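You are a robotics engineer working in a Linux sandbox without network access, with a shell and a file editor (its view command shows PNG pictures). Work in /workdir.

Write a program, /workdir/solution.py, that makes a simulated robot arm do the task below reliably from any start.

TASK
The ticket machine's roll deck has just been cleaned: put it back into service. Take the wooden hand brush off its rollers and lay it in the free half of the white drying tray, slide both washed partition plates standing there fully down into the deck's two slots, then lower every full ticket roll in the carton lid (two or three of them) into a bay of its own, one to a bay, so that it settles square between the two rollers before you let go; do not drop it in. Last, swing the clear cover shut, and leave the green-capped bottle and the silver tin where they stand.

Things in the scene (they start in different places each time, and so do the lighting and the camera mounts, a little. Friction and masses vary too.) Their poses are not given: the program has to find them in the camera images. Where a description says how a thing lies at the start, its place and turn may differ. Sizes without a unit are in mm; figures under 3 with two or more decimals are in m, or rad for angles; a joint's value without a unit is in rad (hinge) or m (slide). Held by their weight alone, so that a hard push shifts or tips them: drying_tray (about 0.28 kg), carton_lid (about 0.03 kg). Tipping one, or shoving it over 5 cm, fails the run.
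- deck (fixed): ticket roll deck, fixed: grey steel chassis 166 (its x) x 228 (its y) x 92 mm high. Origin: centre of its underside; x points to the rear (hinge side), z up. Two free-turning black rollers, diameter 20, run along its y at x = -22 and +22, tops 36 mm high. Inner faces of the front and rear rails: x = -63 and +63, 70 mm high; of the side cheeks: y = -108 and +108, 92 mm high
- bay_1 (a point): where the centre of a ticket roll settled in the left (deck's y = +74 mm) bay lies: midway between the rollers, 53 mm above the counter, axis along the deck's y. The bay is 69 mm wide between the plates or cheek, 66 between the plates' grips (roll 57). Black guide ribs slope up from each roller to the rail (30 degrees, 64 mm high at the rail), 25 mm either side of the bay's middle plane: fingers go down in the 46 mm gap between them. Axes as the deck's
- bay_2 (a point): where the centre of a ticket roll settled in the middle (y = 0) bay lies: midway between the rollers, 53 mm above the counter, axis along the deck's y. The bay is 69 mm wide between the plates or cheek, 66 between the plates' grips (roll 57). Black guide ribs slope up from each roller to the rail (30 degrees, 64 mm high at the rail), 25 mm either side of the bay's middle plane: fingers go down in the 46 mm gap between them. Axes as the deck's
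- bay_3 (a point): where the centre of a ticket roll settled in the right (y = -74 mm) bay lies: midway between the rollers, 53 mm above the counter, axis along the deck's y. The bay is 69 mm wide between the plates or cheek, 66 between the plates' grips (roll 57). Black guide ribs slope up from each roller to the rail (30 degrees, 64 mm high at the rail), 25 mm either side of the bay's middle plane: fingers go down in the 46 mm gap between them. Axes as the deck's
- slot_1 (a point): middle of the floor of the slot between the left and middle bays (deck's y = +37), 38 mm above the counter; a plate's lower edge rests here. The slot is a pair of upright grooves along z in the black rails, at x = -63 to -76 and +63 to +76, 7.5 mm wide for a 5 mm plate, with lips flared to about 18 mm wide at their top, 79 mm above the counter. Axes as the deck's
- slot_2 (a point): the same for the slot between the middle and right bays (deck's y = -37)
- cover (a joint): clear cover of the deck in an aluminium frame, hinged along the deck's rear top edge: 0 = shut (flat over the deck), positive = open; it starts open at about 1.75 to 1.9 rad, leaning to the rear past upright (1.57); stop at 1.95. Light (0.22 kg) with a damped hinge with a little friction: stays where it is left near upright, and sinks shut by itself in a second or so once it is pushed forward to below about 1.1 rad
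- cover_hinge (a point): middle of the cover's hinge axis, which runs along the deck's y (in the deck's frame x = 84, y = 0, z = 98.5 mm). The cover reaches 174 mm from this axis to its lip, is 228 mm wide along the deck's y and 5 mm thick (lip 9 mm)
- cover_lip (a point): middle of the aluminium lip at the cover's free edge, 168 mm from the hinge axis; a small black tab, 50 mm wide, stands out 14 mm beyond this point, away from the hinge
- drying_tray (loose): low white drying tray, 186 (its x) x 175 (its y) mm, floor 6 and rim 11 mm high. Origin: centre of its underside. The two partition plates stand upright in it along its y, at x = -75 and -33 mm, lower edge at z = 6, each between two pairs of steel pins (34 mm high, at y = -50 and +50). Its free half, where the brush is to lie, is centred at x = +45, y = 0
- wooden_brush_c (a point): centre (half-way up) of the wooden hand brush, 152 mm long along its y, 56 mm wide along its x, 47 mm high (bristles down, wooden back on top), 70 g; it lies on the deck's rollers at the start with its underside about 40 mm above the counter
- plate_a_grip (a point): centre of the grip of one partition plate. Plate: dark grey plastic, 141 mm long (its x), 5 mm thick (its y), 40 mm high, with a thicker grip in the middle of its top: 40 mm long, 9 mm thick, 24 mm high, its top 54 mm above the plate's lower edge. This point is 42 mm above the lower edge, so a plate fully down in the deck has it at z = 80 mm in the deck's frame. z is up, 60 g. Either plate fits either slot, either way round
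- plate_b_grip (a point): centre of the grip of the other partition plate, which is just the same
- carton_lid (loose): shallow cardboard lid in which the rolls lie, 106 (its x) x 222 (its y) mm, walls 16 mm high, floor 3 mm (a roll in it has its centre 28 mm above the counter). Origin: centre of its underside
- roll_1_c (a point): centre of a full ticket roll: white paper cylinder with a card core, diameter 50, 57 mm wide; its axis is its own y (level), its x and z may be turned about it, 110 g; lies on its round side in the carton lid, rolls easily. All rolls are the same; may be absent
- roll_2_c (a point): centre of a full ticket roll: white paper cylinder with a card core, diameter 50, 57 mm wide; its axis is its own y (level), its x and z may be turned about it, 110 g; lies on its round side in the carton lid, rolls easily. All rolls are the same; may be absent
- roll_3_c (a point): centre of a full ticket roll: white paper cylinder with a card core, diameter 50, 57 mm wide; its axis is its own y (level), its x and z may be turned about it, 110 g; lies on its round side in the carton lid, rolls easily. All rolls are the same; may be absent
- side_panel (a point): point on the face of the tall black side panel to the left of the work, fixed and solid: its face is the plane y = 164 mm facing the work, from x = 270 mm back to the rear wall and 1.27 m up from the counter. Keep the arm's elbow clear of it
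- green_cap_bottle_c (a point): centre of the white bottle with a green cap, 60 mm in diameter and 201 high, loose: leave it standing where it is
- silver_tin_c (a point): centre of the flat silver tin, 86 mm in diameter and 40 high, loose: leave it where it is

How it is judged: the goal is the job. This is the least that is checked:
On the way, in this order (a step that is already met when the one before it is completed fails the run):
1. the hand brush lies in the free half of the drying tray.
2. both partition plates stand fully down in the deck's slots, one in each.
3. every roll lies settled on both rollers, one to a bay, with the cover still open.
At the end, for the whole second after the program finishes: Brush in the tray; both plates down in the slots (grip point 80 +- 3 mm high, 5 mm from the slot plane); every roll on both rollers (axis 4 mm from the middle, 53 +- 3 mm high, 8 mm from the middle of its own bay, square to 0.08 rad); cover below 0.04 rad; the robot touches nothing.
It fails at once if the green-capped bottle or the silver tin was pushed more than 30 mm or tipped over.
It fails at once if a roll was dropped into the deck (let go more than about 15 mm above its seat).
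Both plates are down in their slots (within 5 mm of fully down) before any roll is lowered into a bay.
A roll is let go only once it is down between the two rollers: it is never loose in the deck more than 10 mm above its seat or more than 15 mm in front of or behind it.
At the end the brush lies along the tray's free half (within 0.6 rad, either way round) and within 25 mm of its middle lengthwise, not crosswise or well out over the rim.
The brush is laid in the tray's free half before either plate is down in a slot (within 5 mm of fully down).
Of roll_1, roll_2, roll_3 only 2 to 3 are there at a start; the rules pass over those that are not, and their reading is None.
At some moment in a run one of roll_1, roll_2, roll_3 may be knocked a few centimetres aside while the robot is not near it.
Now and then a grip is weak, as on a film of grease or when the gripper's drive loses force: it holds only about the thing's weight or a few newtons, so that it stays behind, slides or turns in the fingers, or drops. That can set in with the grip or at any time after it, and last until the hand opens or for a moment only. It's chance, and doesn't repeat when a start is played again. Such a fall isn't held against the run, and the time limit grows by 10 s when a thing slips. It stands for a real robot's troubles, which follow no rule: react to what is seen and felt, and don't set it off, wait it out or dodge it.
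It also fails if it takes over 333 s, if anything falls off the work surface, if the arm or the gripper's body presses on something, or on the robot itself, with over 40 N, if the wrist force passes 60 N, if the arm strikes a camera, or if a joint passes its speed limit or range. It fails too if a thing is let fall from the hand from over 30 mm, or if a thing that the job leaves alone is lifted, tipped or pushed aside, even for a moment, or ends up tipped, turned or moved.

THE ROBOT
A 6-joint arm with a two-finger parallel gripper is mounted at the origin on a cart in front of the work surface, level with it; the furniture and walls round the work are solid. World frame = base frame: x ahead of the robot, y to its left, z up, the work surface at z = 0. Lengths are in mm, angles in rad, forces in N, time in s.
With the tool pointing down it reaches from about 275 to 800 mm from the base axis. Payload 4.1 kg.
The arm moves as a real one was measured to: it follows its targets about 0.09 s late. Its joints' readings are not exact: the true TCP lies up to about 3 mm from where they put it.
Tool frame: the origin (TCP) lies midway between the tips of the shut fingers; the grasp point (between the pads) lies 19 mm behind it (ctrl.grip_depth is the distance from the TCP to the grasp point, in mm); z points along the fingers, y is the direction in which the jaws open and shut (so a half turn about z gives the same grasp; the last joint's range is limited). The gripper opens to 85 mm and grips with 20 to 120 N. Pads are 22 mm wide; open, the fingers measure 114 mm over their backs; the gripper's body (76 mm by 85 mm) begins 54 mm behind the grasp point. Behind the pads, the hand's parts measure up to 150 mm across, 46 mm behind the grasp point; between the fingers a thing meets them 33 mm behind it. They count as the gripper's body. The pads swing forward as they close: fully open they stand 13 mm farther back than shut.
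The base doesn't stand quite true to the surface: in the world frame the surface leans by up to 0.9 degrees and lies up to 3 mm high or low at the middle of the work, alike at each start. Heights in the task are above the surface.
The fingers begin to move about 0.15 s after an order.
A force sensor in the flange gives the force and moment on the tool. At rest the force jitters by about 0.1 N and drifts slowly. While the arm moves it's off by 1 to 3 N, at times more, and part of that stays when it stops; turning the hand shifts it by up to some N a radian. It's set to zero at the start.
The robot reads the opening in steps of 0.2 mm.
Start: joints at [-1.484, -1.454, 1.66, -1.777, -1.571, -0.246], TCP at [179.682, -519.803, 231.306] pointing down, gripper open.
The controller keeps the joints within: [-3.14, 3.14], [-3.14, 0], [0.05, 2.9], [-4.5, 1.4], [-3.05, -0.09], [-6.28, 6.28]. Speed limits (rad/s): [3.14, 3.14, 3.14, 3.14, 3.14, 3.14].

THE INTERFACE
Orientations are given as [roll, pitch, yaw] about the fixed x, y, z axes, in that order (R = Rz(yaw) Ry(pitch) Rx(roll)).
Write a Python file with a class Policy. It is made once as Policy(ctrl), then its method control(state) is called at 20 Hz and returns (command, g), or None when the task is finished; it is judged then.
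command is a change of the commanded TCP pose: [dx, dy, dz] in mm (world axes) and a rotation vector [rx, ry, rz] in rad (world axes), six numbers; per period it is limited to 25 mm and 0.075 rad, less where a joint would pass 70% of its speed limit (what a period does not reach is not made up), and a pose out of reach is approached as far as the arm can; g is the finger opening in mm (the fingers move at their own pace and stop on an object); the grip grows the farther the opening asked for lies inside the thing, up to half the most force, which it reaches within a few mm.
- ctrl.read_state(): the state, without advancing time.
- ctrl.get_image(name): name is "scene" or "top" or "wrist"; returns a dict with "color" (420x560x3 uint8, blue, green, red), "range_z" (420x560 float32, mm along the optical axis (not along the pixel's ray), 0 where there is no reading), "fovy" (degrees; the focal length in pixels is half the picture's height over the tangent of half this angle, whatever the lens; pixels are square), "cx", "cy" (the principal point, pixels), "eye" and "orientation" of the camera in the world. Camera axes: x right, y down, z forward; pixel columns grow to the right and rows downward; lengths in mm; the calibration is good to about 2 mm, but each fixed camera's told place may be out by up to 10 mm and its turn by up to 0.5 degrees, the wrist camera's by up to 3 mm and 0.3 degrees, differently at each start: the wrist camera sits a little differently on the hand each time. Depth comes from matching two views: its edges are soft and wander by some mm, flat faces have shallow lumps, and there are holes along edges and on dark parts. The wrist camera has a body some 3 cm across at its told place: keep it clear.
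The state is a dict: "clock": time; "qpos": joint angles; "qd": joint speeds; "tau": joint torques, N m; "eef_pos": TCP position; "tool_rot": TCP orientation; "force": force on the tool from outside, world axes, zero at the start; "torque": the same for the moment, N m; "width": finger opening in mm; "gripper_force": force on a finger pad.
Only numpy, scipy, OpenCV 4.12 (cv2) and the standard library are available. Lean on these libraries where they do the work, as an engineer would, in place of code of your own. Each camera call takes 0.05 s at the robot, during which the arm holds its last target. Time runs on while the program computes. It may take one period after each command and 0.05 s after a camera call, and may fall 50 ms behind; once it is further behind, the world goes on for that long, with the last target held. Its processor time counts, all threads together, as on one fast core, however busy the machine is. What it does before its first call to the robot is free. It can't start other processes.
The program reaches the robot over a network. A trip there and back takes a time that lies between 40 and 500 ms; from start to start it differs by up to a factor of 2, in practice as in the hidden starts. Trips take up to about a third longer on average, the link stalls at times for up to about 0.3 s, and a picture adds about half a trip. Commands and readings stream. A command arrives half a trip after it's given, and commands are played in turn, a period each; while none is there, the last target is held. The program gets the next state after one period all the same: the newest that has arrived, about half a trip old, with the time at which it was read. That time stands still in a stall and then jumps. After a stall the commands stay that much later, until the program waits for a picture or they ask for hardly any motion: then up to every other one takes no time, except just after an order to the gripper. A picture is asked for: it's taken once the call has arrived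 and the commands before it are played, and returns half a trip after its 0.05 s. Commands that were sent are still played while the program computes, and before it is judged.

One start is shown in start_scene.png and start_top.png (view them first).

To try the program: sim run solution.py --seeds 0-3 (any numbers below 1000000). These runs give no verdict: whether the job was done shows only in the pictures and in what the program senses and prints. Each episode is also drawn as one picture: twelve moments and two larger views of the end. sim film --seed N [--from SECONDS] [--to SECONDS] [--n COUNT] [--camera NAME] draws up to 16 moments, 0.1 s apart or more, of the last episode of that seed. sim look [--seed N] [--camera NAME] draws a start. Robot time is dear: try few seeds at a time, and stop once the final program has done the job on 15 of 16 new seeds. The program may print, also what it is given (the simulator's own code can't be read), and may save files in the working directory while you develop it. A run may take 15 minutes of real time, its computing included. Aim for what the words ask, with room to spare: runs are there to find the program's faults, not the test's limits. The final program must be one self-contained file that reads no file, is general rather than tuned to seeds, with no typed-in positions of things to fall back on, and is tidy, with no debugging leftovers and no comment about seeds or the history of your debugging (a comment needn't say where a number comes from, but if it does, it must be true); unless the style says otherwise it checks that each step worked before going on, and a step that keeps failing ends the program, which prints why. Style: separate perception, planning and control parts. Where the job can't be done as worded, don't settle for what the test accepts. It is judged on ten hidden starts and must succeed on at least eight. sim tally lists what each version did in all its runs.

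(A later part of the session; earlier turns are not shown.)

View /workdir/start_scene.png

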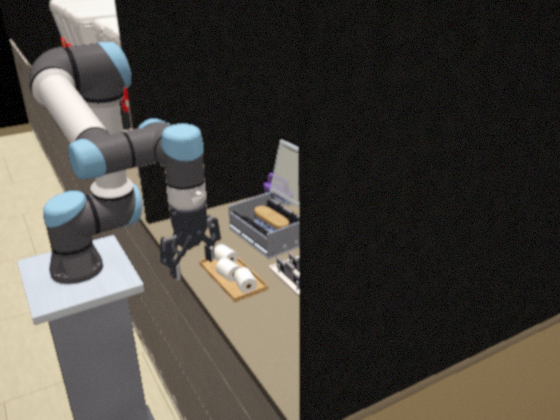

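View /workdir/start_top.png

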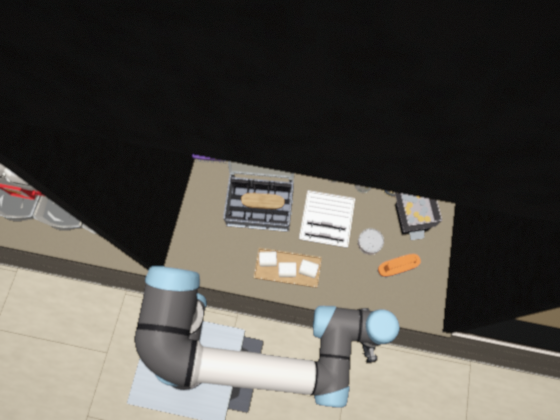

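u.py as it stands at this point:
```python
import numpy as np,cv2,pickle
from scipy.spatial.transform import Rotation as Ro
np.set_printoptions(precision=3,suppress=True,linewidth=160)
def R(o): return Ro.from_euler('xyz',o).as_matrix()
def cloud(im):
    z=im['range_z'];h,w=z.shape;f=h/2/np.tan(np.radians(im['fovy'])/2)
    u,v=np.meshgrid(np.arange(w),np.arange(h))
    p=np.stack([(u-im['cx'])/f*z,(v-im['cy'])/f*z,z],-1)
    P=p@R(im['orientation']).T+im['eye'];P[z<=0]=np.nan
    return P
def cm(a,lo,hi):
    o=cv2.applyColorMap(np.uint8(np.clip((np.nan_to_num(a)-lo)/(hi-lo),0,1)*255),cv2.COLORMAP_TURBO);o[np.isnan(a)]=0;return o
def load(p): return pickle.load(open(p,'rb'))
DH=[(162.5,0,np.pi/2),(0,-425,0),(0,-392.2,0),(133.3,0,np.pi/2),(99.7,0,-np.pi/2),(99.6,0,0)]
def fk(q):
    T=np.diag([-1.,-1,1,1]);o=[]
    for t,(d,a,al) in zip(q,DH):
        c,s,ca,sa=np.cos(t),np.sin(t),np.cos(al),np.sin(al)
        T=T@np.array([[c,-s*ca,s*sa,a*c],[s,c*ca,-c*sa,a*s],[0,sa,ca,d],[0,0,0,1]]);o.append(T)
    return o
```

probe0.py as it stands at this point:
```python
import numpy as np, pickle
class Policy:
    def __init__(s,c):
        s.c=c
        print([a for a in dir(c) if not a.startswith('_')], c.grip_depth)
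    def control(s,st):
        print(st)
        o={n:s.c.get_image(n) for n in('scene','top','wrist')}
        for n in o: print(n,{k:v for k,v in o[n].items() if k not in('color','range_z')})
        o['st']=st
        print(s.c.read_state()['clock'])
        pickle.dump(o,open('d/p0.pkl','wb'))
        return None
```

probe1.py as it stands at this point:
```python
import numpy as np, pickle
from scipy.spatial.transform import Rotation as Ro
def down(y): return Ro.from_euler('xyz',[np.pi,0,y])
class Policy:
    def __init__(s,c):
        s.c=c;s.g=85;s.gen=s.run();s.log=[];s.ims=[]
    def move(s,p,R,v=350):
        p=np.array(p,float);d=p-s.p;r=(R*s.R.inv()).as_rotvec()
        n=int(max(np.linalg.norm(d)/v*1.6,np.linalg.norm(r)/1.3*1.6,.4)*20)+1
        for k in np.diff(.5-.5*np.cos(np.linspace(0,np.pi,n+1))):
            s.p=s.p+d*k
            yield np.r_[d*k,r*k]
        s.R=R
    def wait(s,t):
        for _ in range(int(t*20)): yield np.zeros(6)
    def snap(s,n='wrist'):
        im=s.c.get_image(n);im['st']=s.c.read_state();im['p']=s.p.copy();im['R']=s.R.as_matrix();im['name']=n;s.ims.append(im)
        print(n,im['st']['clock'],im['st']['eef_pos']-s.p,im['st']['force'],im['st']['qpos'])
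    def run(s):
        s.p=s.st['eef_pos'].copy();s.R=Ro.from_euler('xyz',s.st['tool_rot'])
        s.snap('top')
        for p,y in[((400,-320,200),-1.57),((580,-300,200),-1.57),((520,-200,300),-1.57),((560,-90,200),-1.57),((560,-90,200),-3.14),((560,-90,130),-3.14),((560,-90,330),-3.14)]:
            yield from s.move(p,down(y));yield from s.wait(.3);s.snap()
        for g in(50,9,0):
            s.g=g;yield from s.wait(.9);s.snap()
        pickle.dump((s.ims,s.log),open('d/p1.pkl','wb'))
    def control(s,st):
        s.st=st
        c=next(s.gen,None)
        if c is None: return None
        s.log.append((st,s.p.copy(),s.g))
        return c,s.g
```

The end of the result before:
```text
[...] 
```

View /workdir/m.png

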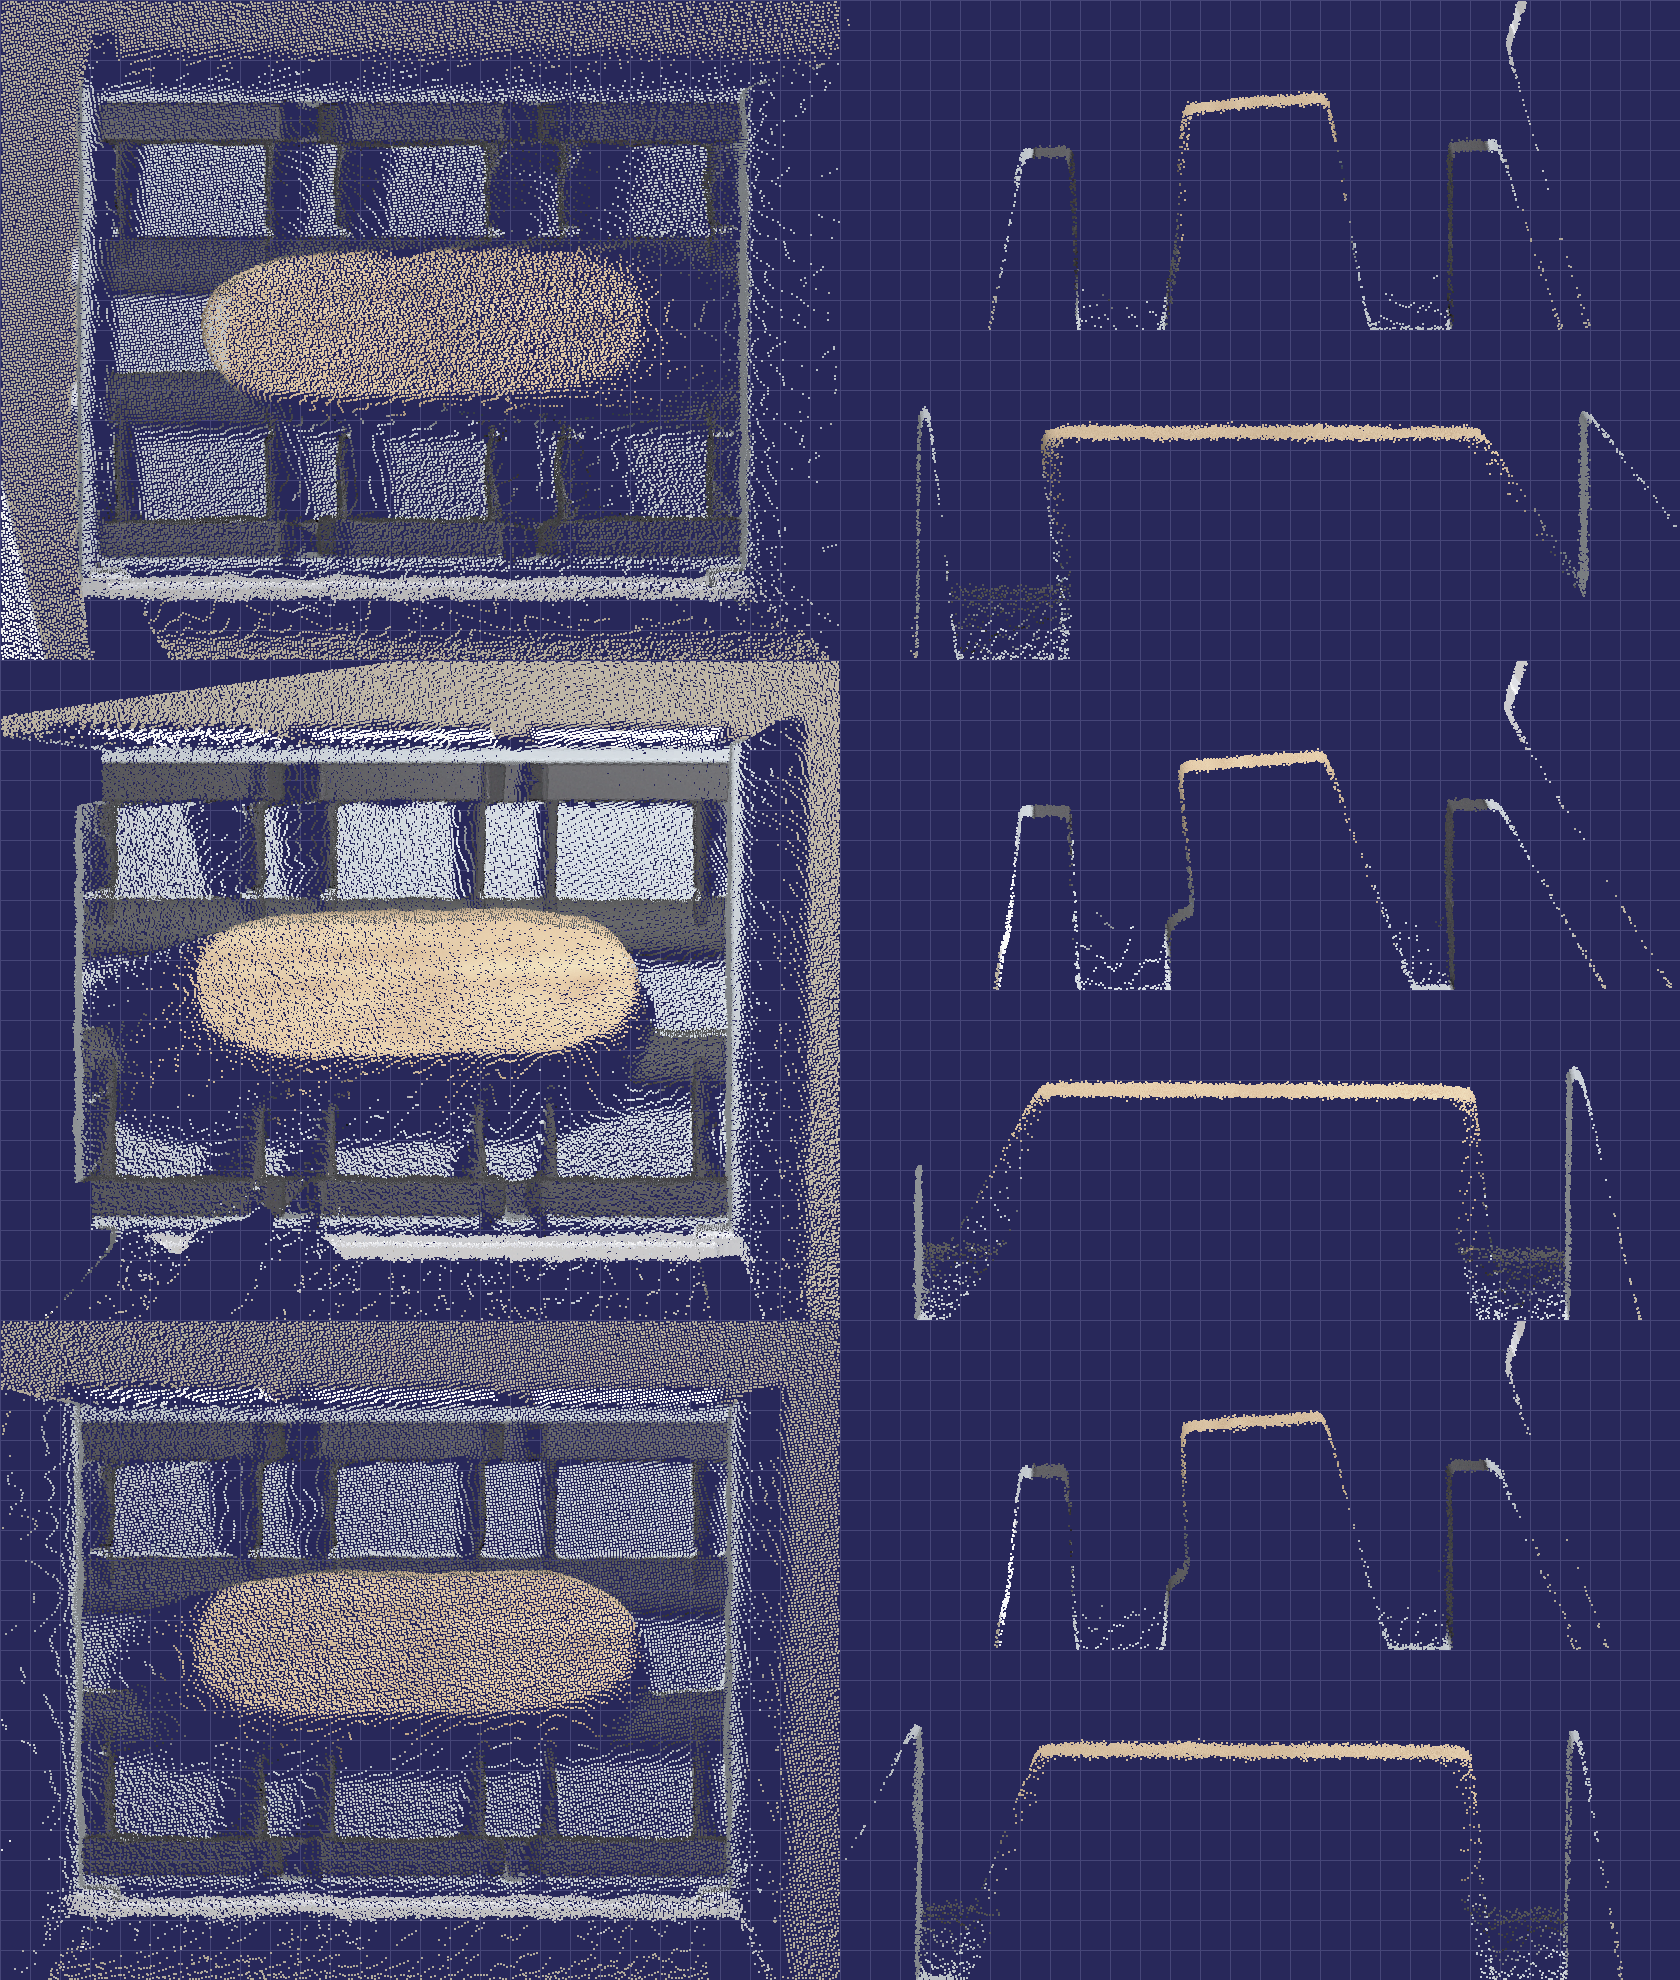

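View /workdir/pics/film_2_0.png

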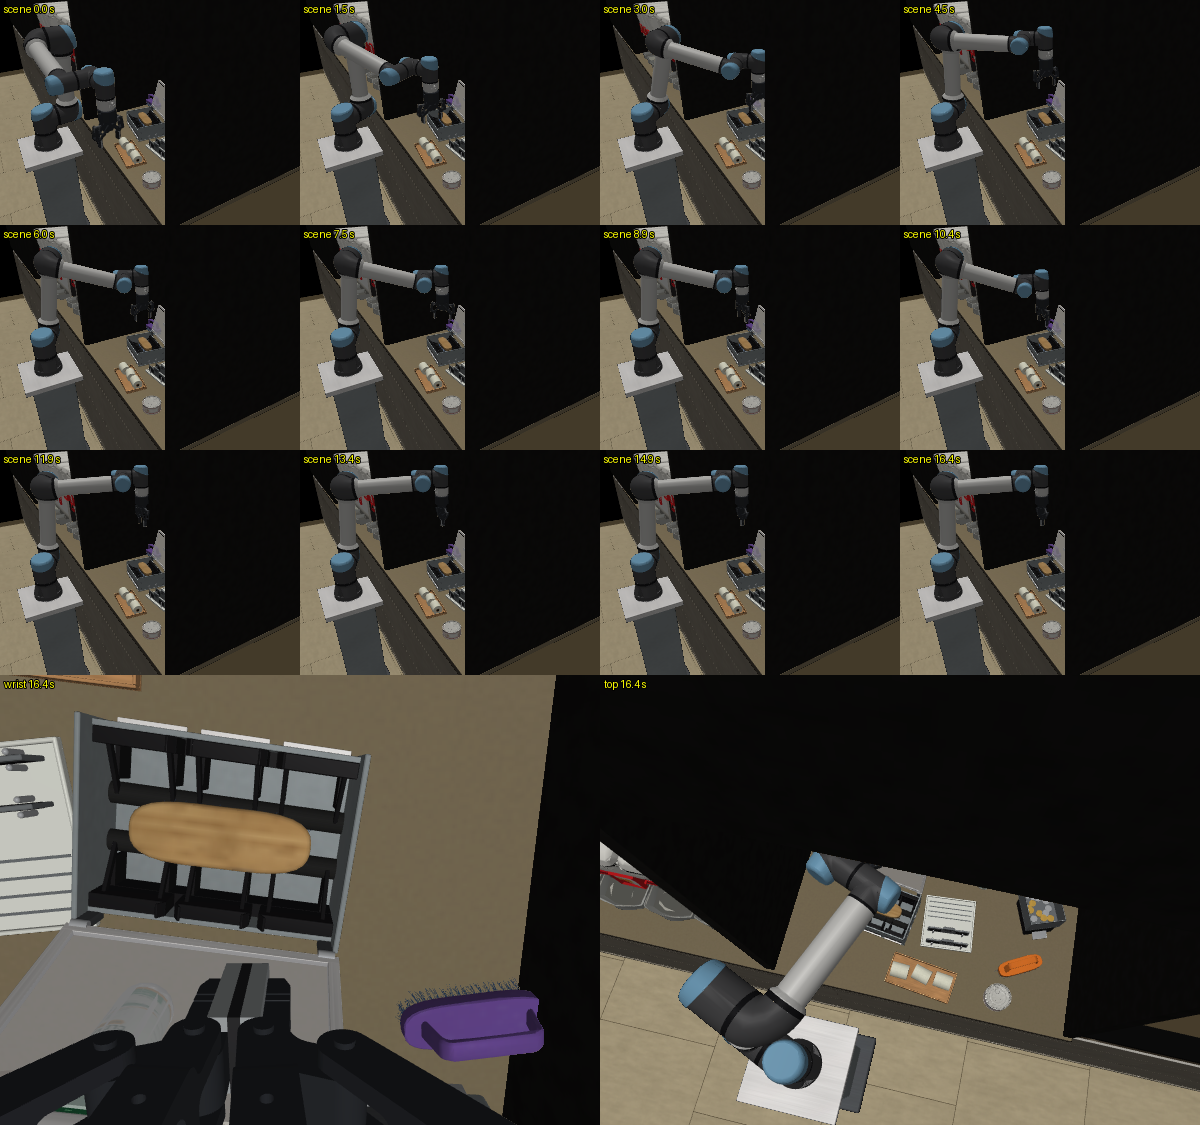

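```bash
cd /workdir; cat > a2.py <<'E'
from u import *
ims,log=load('d/p1.pkl')
i=ims[-1];P=cloud(i);l=(P-i['st']['eef_pos'])@R(i['st']['tool_rot'])
s=np.s_[250:370,160:310]
z=lambda a:cv2.resize(a,None,fx=5,fy=5,interpolation=cv2.INTER_NEAREST)
cv2.imwrite('m.png',np.vstack([np.hstack([z(np.uint8(255*(i['color'][s]/255)**.6)),z(cm(l[s][...,0],2,14))]),np.hstack([z(cm(l[s][...,1],-15,15)),z(cm(l[s][...,2],-50,5))])]))
for v in range(260,330,3):print(v,l[v,222],i['color'][v,222],l[v,252],i['color'][v,252])
for u in range(190,270,2):print(u,l[290,u],i['color'][290,u])
E
python3 a2.py
```

View /workdir/m.png

```text
260 [-82.598 -34.09  212.249] [170 169 170] [-82.397  -8.698 211.765] [203 194 195]
263 [-82.454 -33.21  205.513] [171 170 172] [-77.324  -7.396 193.509] [169 169 170]
266 [nan nan nan] [113 110 108] [-10.426   4.415  33.83 ] [107 103 101]
269 [ 7.26  -2.047 -9.198] [109 105 101] [2.109 6.726 2.428] [105 102  97]
272 [  7.538  -1.656 -12.135] [107 103 100] [ 4.647  7.312 -5.724] [109 106 101]
275 [  6.603  -1.664 -12.335] [108 105 102] [ 3.019  7.203 -4.523] [119 114 110]
278 [  7.309  -1.156 -16.056] [109 105 101] [nan nan nan] [125 120 116]
281 [  6.762  -1.05  -17.02 ] [112 106 104] [  4.129   7.683 -11.473] [134 128 124]
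284 [  7.258  -0.629 -20.125] [116 112 107] [  3.475   7.724 -12.281] [119 113 110]
287 [  6.821  -0.501 -21.233] [72 68 67] [  4.343   7.998 -16.179] [74 70 67]
290 [  7.396  -0.076 -24.345] [41 39 39] [  4.067   8.091 -17.664] [61 56 55]
293 [  7.049   0.067 -25.544] [33 29 29] [  4.266   8.253 -20.049] [44 41 39]
296 [  7.017   0.297 -27.328] [36 34 33] [  4.097   8.355 -21.65 ] [49 44 43]
299 [  7.122   0.56  -29.325] [36 34 35] [  3.776   8.433 -22.919] [36 31 31]
302 [  6.938   0.734 -30.722] [35 33 34] [  3.781   8.556 -24.77 ] [66 60 57]
305 [  7.264   1.046 -33.032] [37 33 33] [  3.185   8.59  -25.458] [38 35 32]
308 [  7.123   1.222 -34.426] [33 28 28] [  3.775   8.789 -28.302] [41 36 34]
311 [  7.393   1.504 -36.525] [38 32 32] [  3.184   8.82  -28.939] [42 39 36]
314 [nan nan nan] [33 32 30] [  3.373   8.957 -30.951] [38 34 33]
317 [  7.453   1.921 -39.721] [43 40 38] [  6.577   9.496 -38.192] [38 33 32]
320 [  6.552   1.879 -39.653] [70 66 66] [  9.57    9.993 -44.866] [42 40 39]
323 [  5.671   1.844 -39.627] [68 66 65] [ 10.942  10.266 -48.599] [39 38 38]
326 [  5.209   1.915 -40.31 ] [69 65 66] [  9.603  10.18  -47.686] [40 35 33]
329 [  4.159   1.838 -40.008] [73 68 66] [ 10.164  10.34  -49.946] [65 59 57]
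190 [  2.973 -11.329 -15.461] [40 35 35]
192 [  3.489 -10.479 -16.497] [41 37 35]
194 [  3.401  -9.901 -16.321] [38 35 33]
196 [  3.567  -9.214 -16.655] [37 34 32]
198 [  3.034  -8.819 -15.584] [38 35 32]
200 [  3.135  -8.158 -15.787] [40 37 36]
202 [  3.445  -7.416 -16.41 ] [38 35 33]
204 [  4.562  -6.37  -18.653] [83 80 76]
206 [  7.452  -4.68  -24.456] [111 108 103]
208 [  7.263  -4.172 -24.077] [108 106 102]
210 [  7.221  -3.607 -23.993] [109 105 102]
212 [  7.287  -3.005 -24.126] [108 104 101]
214 [  7.619  -2.314 -24.792] [110 105 103]
216 [  7.257  -1.856 -24.066] [108 104 101]
218 [  7.656  -1.15  -24.868] [109 106 101]
220 [  7.502  -0.622 -24.558] [114 110 106]
222 [  7.396  -0.076 -24.345] [41 39 39]
224 [  7.415   0.507 -24.383] [33 31 30]
226 [  6.57    0.85  -22.688] [34 32 33]
228 [  6.728   1.479 -23.005] [33 31 31]
230 [  7.238   2.195 -24.03 ] [38 36 36]
232 [  7.572   2.858 -24.699] [41 39 39]
234 [  7.041   3.307 -23.634] [110 106 102]
236 [  6.812   3.836 -23.174] [108 103 100]
238 [  6.875   4.434 -23.301] [110 106 102]
240 [  7.734   5.198 -25.025] [108 104 101]
242 [  7.821   5.79  -25.2  ] [108 104 101]
244 [  7.851   6.37  -25.261] [107 104 100]
246 [  7.483   6.877 -24.521] [109 104 101]
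248 [  7.283   7.42  -24.121] [107 104 101]
250 [  7.031   7.959 -23.615] [128 122 119]
252 [  4.067   8.091 -17.664] [61 56 55]
254 [  3.767   8.659 -17.061] [42 37 36]
256 [  3.796   9.276 -17.119] [44 39 39]
258 [  3.433   9.845 -16.392] [42 38 37]
260 [  3.201  10.436 -15.925] [41 38 36]
262 [  3.765  11.113 -17.059] [41 36 35]
264 [  3.692  11.72  -16.912] [42 37 35]
266 [  3.306  12.302 -16.137] [40 37 35]
268 [  3.442  12.93  -16.41 ] [43 38 37]
```

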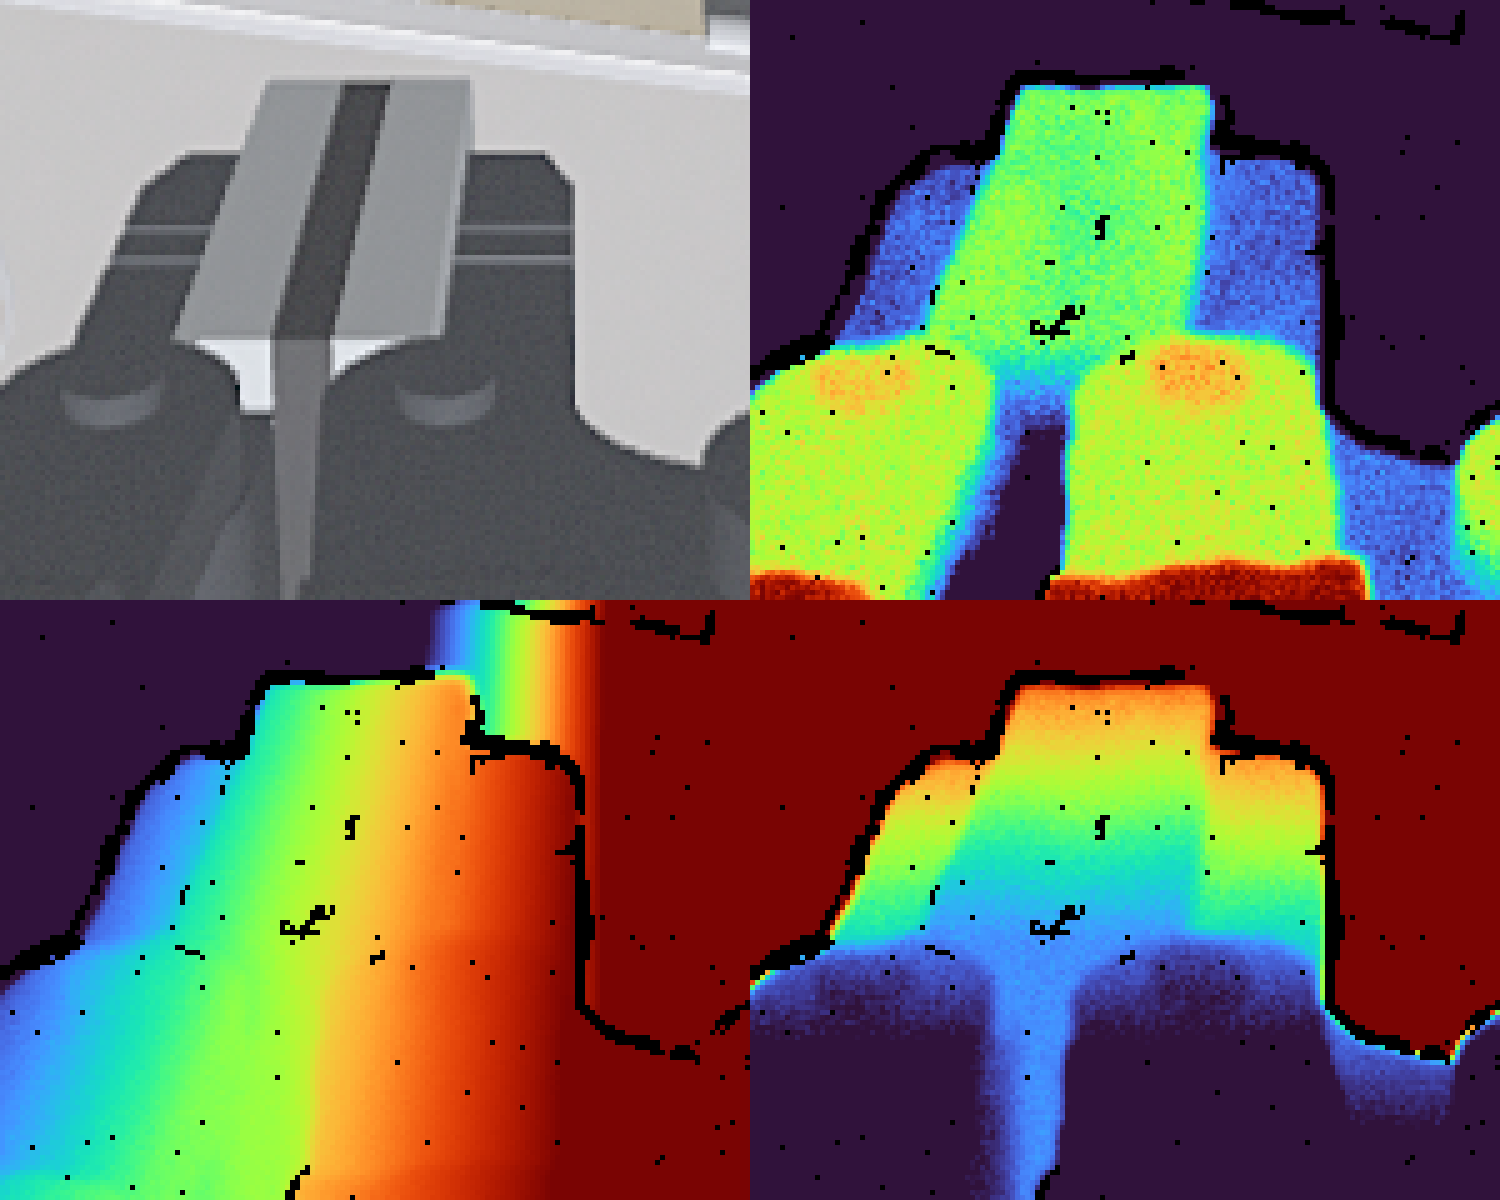

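```bash
cd /workdir; cat > probe0.py <<'E'
import numpy as np, pickle
class Policy:
    def __init__(s,c): s.c=c;s.n=0
    def control(s,st):
        s.n+=1
        if s.n<20: return np.zeros(6),0
        t=st['clock'];o={}
        for n in('scene','top','wrist'): o[n]=s.c.get_image(n)
        o['st']=s.c.read_state()
        k='%.2f'%o['top']['eye'][2]
        print(k,(o['st']['clock']-t)/3)
        pickle.dump(o,open(f'd/t_{k}.pkl','wb'))
        return None
E
sim run probe0.py --seeds 0-11 | grep -v -e peaks -e printed -e drawn | paste - -
cat > a3.py <<'E'
from u import *
import glob
T=[]
for f in sorted(glob.glob('d/t_*')):
    o=load(f);P=cloud(o['top']);c=o['top']['color'];im=o['top']
    X,Y=np.meshgrid(np.arange(800,250,-3.),np.arange(170,-830,-3.),indexing='ij')
    l=(np.stack([X,Y,0*X+30],-1)-im['eye'])@R(im['orientation']);fo=210/np.tan(np.radians(im['fovy'])/2)
    u=np.float32(l[...,0]/l[...,2]*fo+im['cx']);v=np.float32(l[...,1]/l[...,2]*fo+im['cy'])
    T.append(np.hstack([cv2.remap(c,u,v,1),cv2.remap(cm(P[...,2],-20,110),u,v,0),o['wrist']['color'][200:384,150:310]]))
    st=o['st'];Rt=R(st['tool_rot']);print(f,Rt.T@(o['wrist']['eye']-st['eef_pos']),Ro.from_matrix(Rt.T@R(o['wrist']['orientation'])).as_euler('xyz'),o['wrist']['fovy'],o['wrist']['cx'])
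    S=cloud(o['scene']);print('  maxx',np.nanpercentile(S[20:200,200:295,0],99.5))
cv2.imwrite('m.png',np.vstack([np.hstack(T[i:i+2]) for i in range(0,12,2)]))
E
python3 a3.py
```

View /workdir/m.png

```text
seed 0: ran (3.13 s)	    1696.79 0.2889
seed 1: ran (2.8 s)	    1689.14 0.18333333333333332
seed 2: ran (3.14 s)	    1722.45 0.3
seed 3: ran (3.07 s)	    1716.66 0.2722333333333333
seed 4: ran (2.82 s)	    1683.95 0.1861333333333333
seed 5: ran (2.93 s)	    1716.31 0.2333333333333333
seed 6: ran (3.11 s)	    1716.56 0.28613333333333335
seed 7: ran (2.93 s)	    1685.72 0.22499999999999998
seed 8: ran (3.1 s)	    1711.33 0.27776666666666666
seed 9: ran (3.18 s)	    1717.10 0.3055666666666667
seed 10: ran (2.91 s)	    1720.31 0.20556666666666665
seed 11: ran (3.17 s)	    1688.54 0.3027666666666667
12 run	
d/t_1683.95.pkl [  66.859   17.619 -143.715] [-0.276  0.001  1.571] 49.70987179661067 283.64500302542297
  maxx 838.9866099261806
d/t_1685.72.pkl [  66.855   17.607 -143.696] [-0.276  0.001  1.57 ] 49.70987179661067 283.64500302542297
  maxx 867.8767026296739
d/t_1688.54.pkl [  66.864   17.607 -143.714] [-0.276  0.001  1.57 ] 49.70987179661067 283.64500302542297
  maxx 812.8902161604996
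d/t_1689.14.pkl [  66.86    17.605 -143.718] [-0.276  0.001  1.57 ] 49.70987179661067 283.64500302542297
  maxx 848.5409700127099
d/t_1696.79.pkl [  66.852   17.592 -143.713] [-0.276  0.001  1.57 ] 49.70987179661067 283.64500302542297
  maxx 844.9401771983524
d/t_1711.33.pkl [  66.855   17.621 -143.708] [-0.276  0.001  1.57 ] 49.70987179661067 283.64500302542297
  maxx 880.4882769963667
d/t_1716.31.pkl [  66.855   17.616 -143.708] [-0.276  0.001  1.57 ] 49.70987179661067 283.64500302542297
  maxx 860.8310787491469
d/t_1716.56.pkl [  66.861   17.619 -143.703] [-0.276  0.001  1.571] 49.70987179661067 283.64500302542297
  maxx 845.1820073308929
d/t_1716.66.pkl [  66.853   17.601 -143.712] [-0.276  0.001  1.57 ] 49.70987179661067 283.64500302542297
  maxx 814.721670839959
d/t_1717.10.pkl [  66.858   17.604 -143.709] [-0.276  0.001  1.57 ] 49.70987179661067 283.64500302542297
  maxx 833.8224425273334
d/t_1720.31.pkl [  66.859   17.611 -143.716] [-0.276  0.001  1.57 ] 49.70987179661067 283.64500302542297
  maxx 867.6973414993433
d/t_1722.45.pkl [  66.857   17.625 -143.71 ] [-0.276  0.001  1.57 ] 49.70987179661067 283.64500302542297
  maxx 842.6908928326005
```

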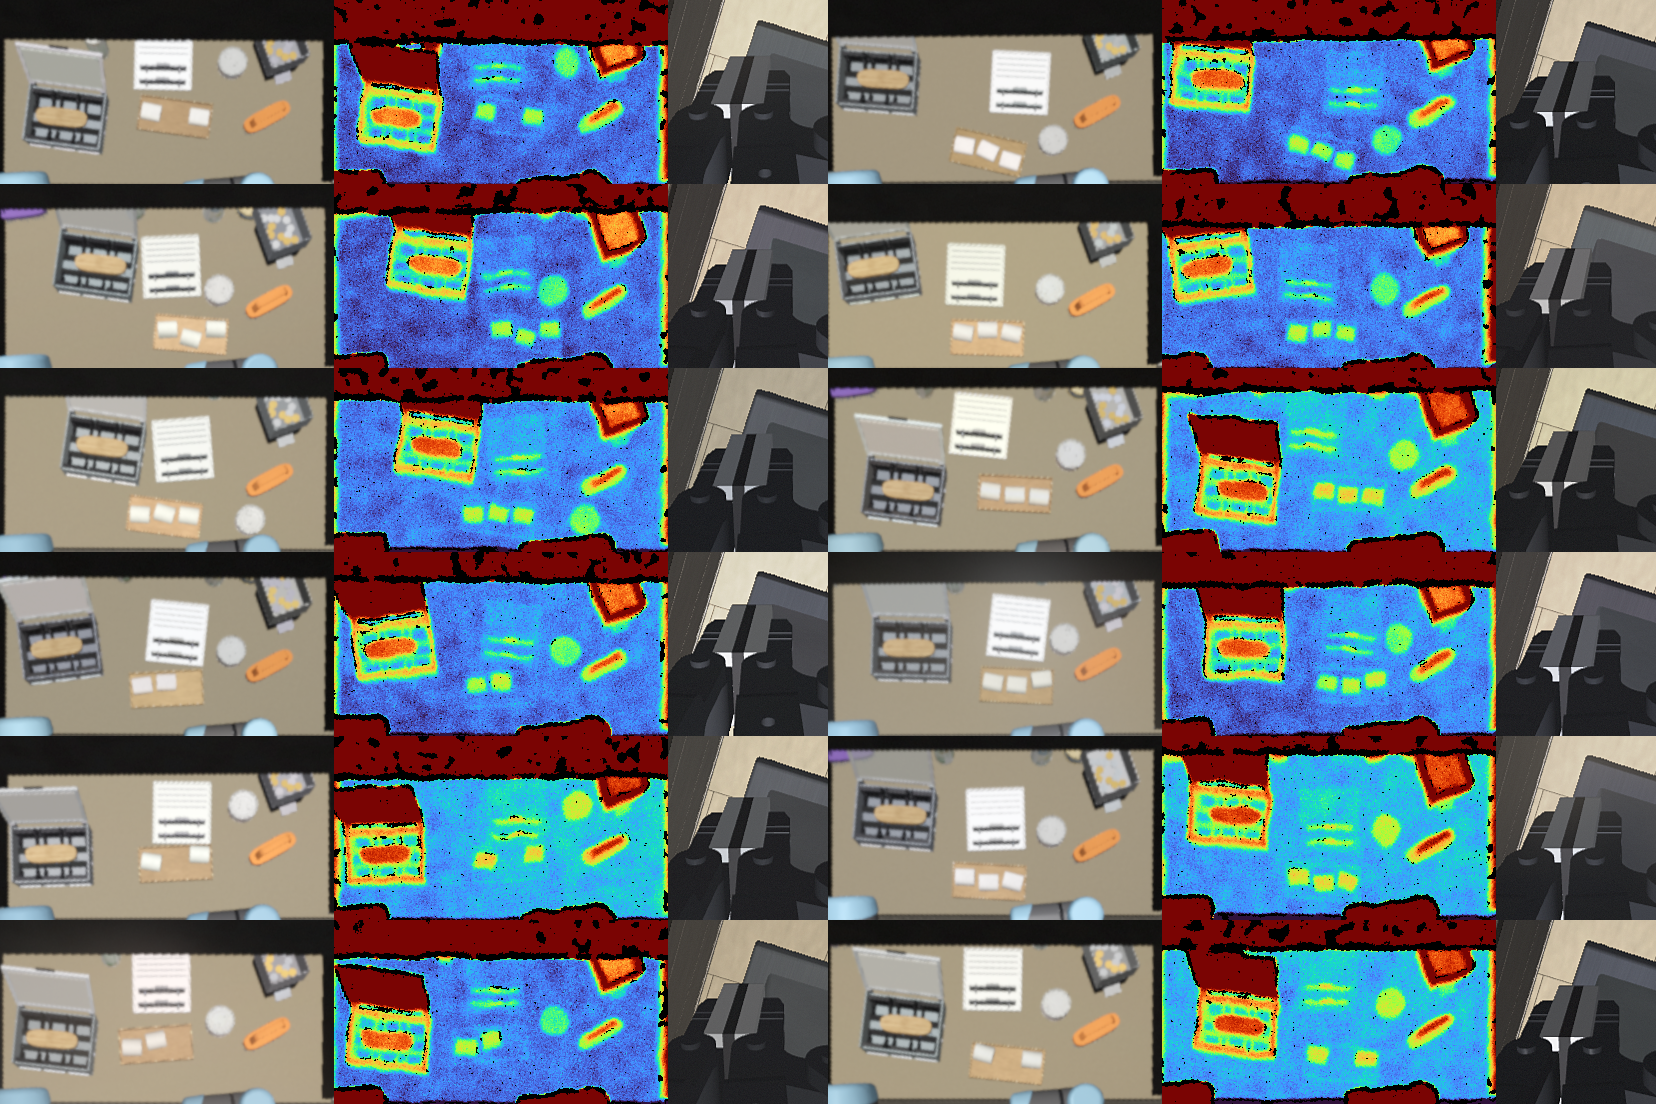

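```bash
cd /workdir; cat > a4.py <<'E'
from u import *
import glob
res=[]
for f in sorted(glob.glob('d/t_*')):
    o=load(f);im=o['wrist'];st=o['st'];Rt=R(st['tool_rot']);l=(cloud(im)-st['eef_pos'])@Rt
    m=(abs(l[...,1])<4)&(l[...,2]>-32)&(l[...,2]<-14);x=np.median(l[m][:,0])
    zs=np.arange(-50,12,.2);ys=np.arange(-12,12,.1)
    Z,Y=np.meshgrid(zs,ys,indexing='ij')
    c=(np.stack([0*Y+x,Y,Z],-1)@Rt.T+st['eef_pos']-im['eye'])@R(im['orientation']);fo=210/np.tan(np.radians(im['fovy'])/2)
    g=cv2.remap(im['color'].mean(2).astype('f'),np.float32(c[...,0]/c[...,2]*fo+im['cx']),np.float32(c[...,1]/c[...,2]*fo+im['cy']),1)
    pr=g[(zs>-32)&(zs<-14)].mean(0);k=np.r_[np.ones(15),-np.ones(31),np.ones(15)];j=np.argmax(np.convolve(pr,k,'valid'))+30
    con=np.minimum(g[:,j-45:j-25].mean(1),g[:,j+25:j+45].mean(1))-g[:,j-8:j+9].mean(1)
    ref=np.median(con[(zs>-32)&(zs<-14)]);tip=zs[(zs>-20)&(con<ref/2)][0]
    back=zs[(zs<-25)&(abs(con-ref)>ref/3)][-1]
    res.append([x,ys[j],tip,back,ref]);print(f,np.array(res[-1]))
print(np.mean(res,0),np.std(res,0),(np.max(res,0)+np.min(res,0))/2)
E
python3 a4.py
```

```text
d/t_1683.95.pkl [  9.33    0.3    -2.8   -36.     50.677]
d/t_1685.72.pkl [  8.709  -0.6    -6.2   -39.     56.144]
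d/t_1688.54.pkl [  6.44    1.1    -4.2   -37.4    62.894]
d/t_1689.14.pkl [  7.79   -1.7    -6.4   -39.4    74.552]
d/t_1696.79.pkl [  7.346   1.3    -6.6   -39.6    57.37 ]
d/t_1711.33.pkl [  8.288  -0.7    -6.6   -39.4    56.446]
d/t_1716.31.pkl [ 10.963   1.1    -4.    -37.     62.803]
d/t_1716.56.pkl [  8.737   1.2    -7.6   -40.8    63.774]
d/t_1716.66.pkl [  9.15    0.4    -6.8   -40.     58.283]
d/t_1717.10.pkl [  9.214   1.6    -7.    -40.     44.489]
d/t_1720.31.pkl [  7.4    -1.5    -4.6   -37.8    66.755]
d/t_1722.45.pkl [  6.742   0.7    -5.    -38.2    52.653]
[  8.342   0.267  -5.65  -38.717  58.903] [1.222 1.08  1.417 1.372 7.595] [  8.701  -0.05   -5.2   -38.4    59.521]
```

```bash
cd /workdir; python3 - <<'E'
s=open('probe1.py').read()
a=s.index("        for p,y in[");b=s.index("        pickle.dump")
s=s[:a]+'''        yield from s.move((450,-300,320),down(-1.57))
        for p,y,t in[((550,-135,310),-.14,(0,0,0)),((550,-135,310),-1.71,(0,0,0)),((550,-135,200),-1.71,(0,0,0)),((535,-240,290),-1.71,(.4,0,0)),((555,-35,290),-1.71,(-.4,0,0)),((440,-125,290),-1.71,(0,-.4,0)),((550,-135,310),-3.28,(0,0,0)),((550,-135,200),-3.28,(0,0,0)),((550,-135,310),-3.28,(0,0,0)),((550,-135,310),-4.85,(0,0,0))]:
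            yield from s.move(p,Ro.from_rotvec(t)*down(y));yield from s.wait(.3);s.snap()
'''+s[b:].replace('p1.pkl','p2.pkl')
open('probe2.py','w').write(s)
E
sim run probe2.py --seeds 0 | head -3
cat > a5.py <<'E'
from u import *
from scipy.optimize import least_squares
ims,log=load('d/p2.pkl');ims=ims[1:]
def box(p,c,h):
    q=abs(p-c)-h;return np.linalg.norm(np.maximum(q,0),axis=1)+np.minimum(q.max(1),0)
def sdf(p,th=6):
    a=np.c_[abs(p[:,:2]),p[:,2]]
    return np.min([p[:,2],box(a,[0,108+th/2,46],[83,th/2,46]),box(a,[72,0,35],[9,108,35]),np.maximum(np.hypot(a[:,0]-22,a[:,2]-26)-10,a[:,1]-108)],0)
def loc(p,x): return (p-x[:3])@R(x[3:6])
x0=np.array([549,-136,4,-.006,-.014,-.136]);D=[]
for i in ims:
    P=cloud(i);Q=cv2.blur(P.astype('f'),(3,3)) if 0 else P
    n=np.cross(np.roll(Q,3,1)-np.roll(Q,-3,1),np.roll(Q,3,0)-np.roll(Q,-3,0));n/=np.linalg.norm(n,axis=2)[...,None];r=P-i['eye'];r/=np.linalg.norm(r,axis=2)[...,None]
    ok=abs((n*r).sum(2))>.15;ok=cv2.erode(ok.astype('u1'),np.ones((3,3)))>0
    p=P[ok];l=loc(p,x0);ins=(abs(l[:,0])<95)&(abs(l[:,1])<125)
    m=(abs(sdf(l))<7)&((ins&(l[:,2]>15)&~((abs(l[:,0])<35)&(l[:,2]>40)&(abs(l[:,1])<90)))|(~ins&(np.random.rand(len(p))<.15)))
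    Rt=R(i['st']['tool_rot']);D.append(((p[m][::12]-i['st']['eef_pos'])@Rt,Rt,i['st']['eef_pos']))
eye=np.array([66.86,17.6,-143.7]);pad=np.array([7.346,1.3,-6.6])
def cor(t,c):
    d=t-eye;return (d*(1+c[6]))@R(c[3:6]).T+eye+c[:3]
def res(x): return np.concatenate([sdf(loc(cor(t,x[6:])@Rt.T+e,x),x[13]) for t,Rt,e in D])
x=np.r_[x0,np.zeros(7),5]
for f in(2,.7):x=least_squares(res,x,loss='cauchy',f_scale=f,x_scale=[1,1,1,.005,.005,.005]*2+[.005,1]).x
np.set_printoptions(precision=4)
print(x,np.median(abs(res(x))),'pad',cor(pad[None],x[6:]))
for t,Rt,e in D:
    p=cor(t,x[6:])@Rt.T+e
    print(least_squares(lambda y:sdf(loc(p,y),x[13]),x[:6],loss='cauchy',f_scale=.7,x_scale=[1,1,1,.005,.005,.005]).x-x[:6],len(p))
E
python3 a5.py
```

```text
seed 0: ran (20.87 s)
  peaks (forces smoothed over 0.04 s; joint_speed as a share of its limit): {'wrist_N': 3.17, 'joint_speed': 0.49}
  printed:
[ 547.6591 -143.1093   -1.4451   -0.0057   -0.0131   -0.142     3.1394   -1.2009    3.5206   -0.0032    0.0022    0.0059    0.005     2.5882] 0.6426661092619206 pad [[10.5869  0.1151 -2.2142]]
[-0.7054  0.0829 -0.0974  0.     -0.0008  0.0008] 2421
[-0.3896  0.1068 -0.2713  0.0006 -0.      0.0003] 1941
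[-0.2817  0.0269  0.1019  0.001  -0.0002  0.0008] 3044
[-0.3496 -0.7     0.1731 -0.0001 -0.0012 -0.0015] 2188
[-0.0977  0.3213 -0.4387  0.0011  0.0019  0.0006] 2083
[ 0.6851 -0.2704  0.5443 -0.0009 -0.0001  0.0011] 2619
[ 0.4766  0.3389 -0.1381  0.0001  0.0002 -0.002 ] 2302
[-0.0055  0.1408  0.1275  0.0008  0.0006 -0.0003] 3628
[ 0.0985  0.2043 -0.1418 -0.0001 -0.0001 -0.0006] 2194
[-0.426   0.2086 -0.1647  0.0001  0.0001  0.0003] 1759
```

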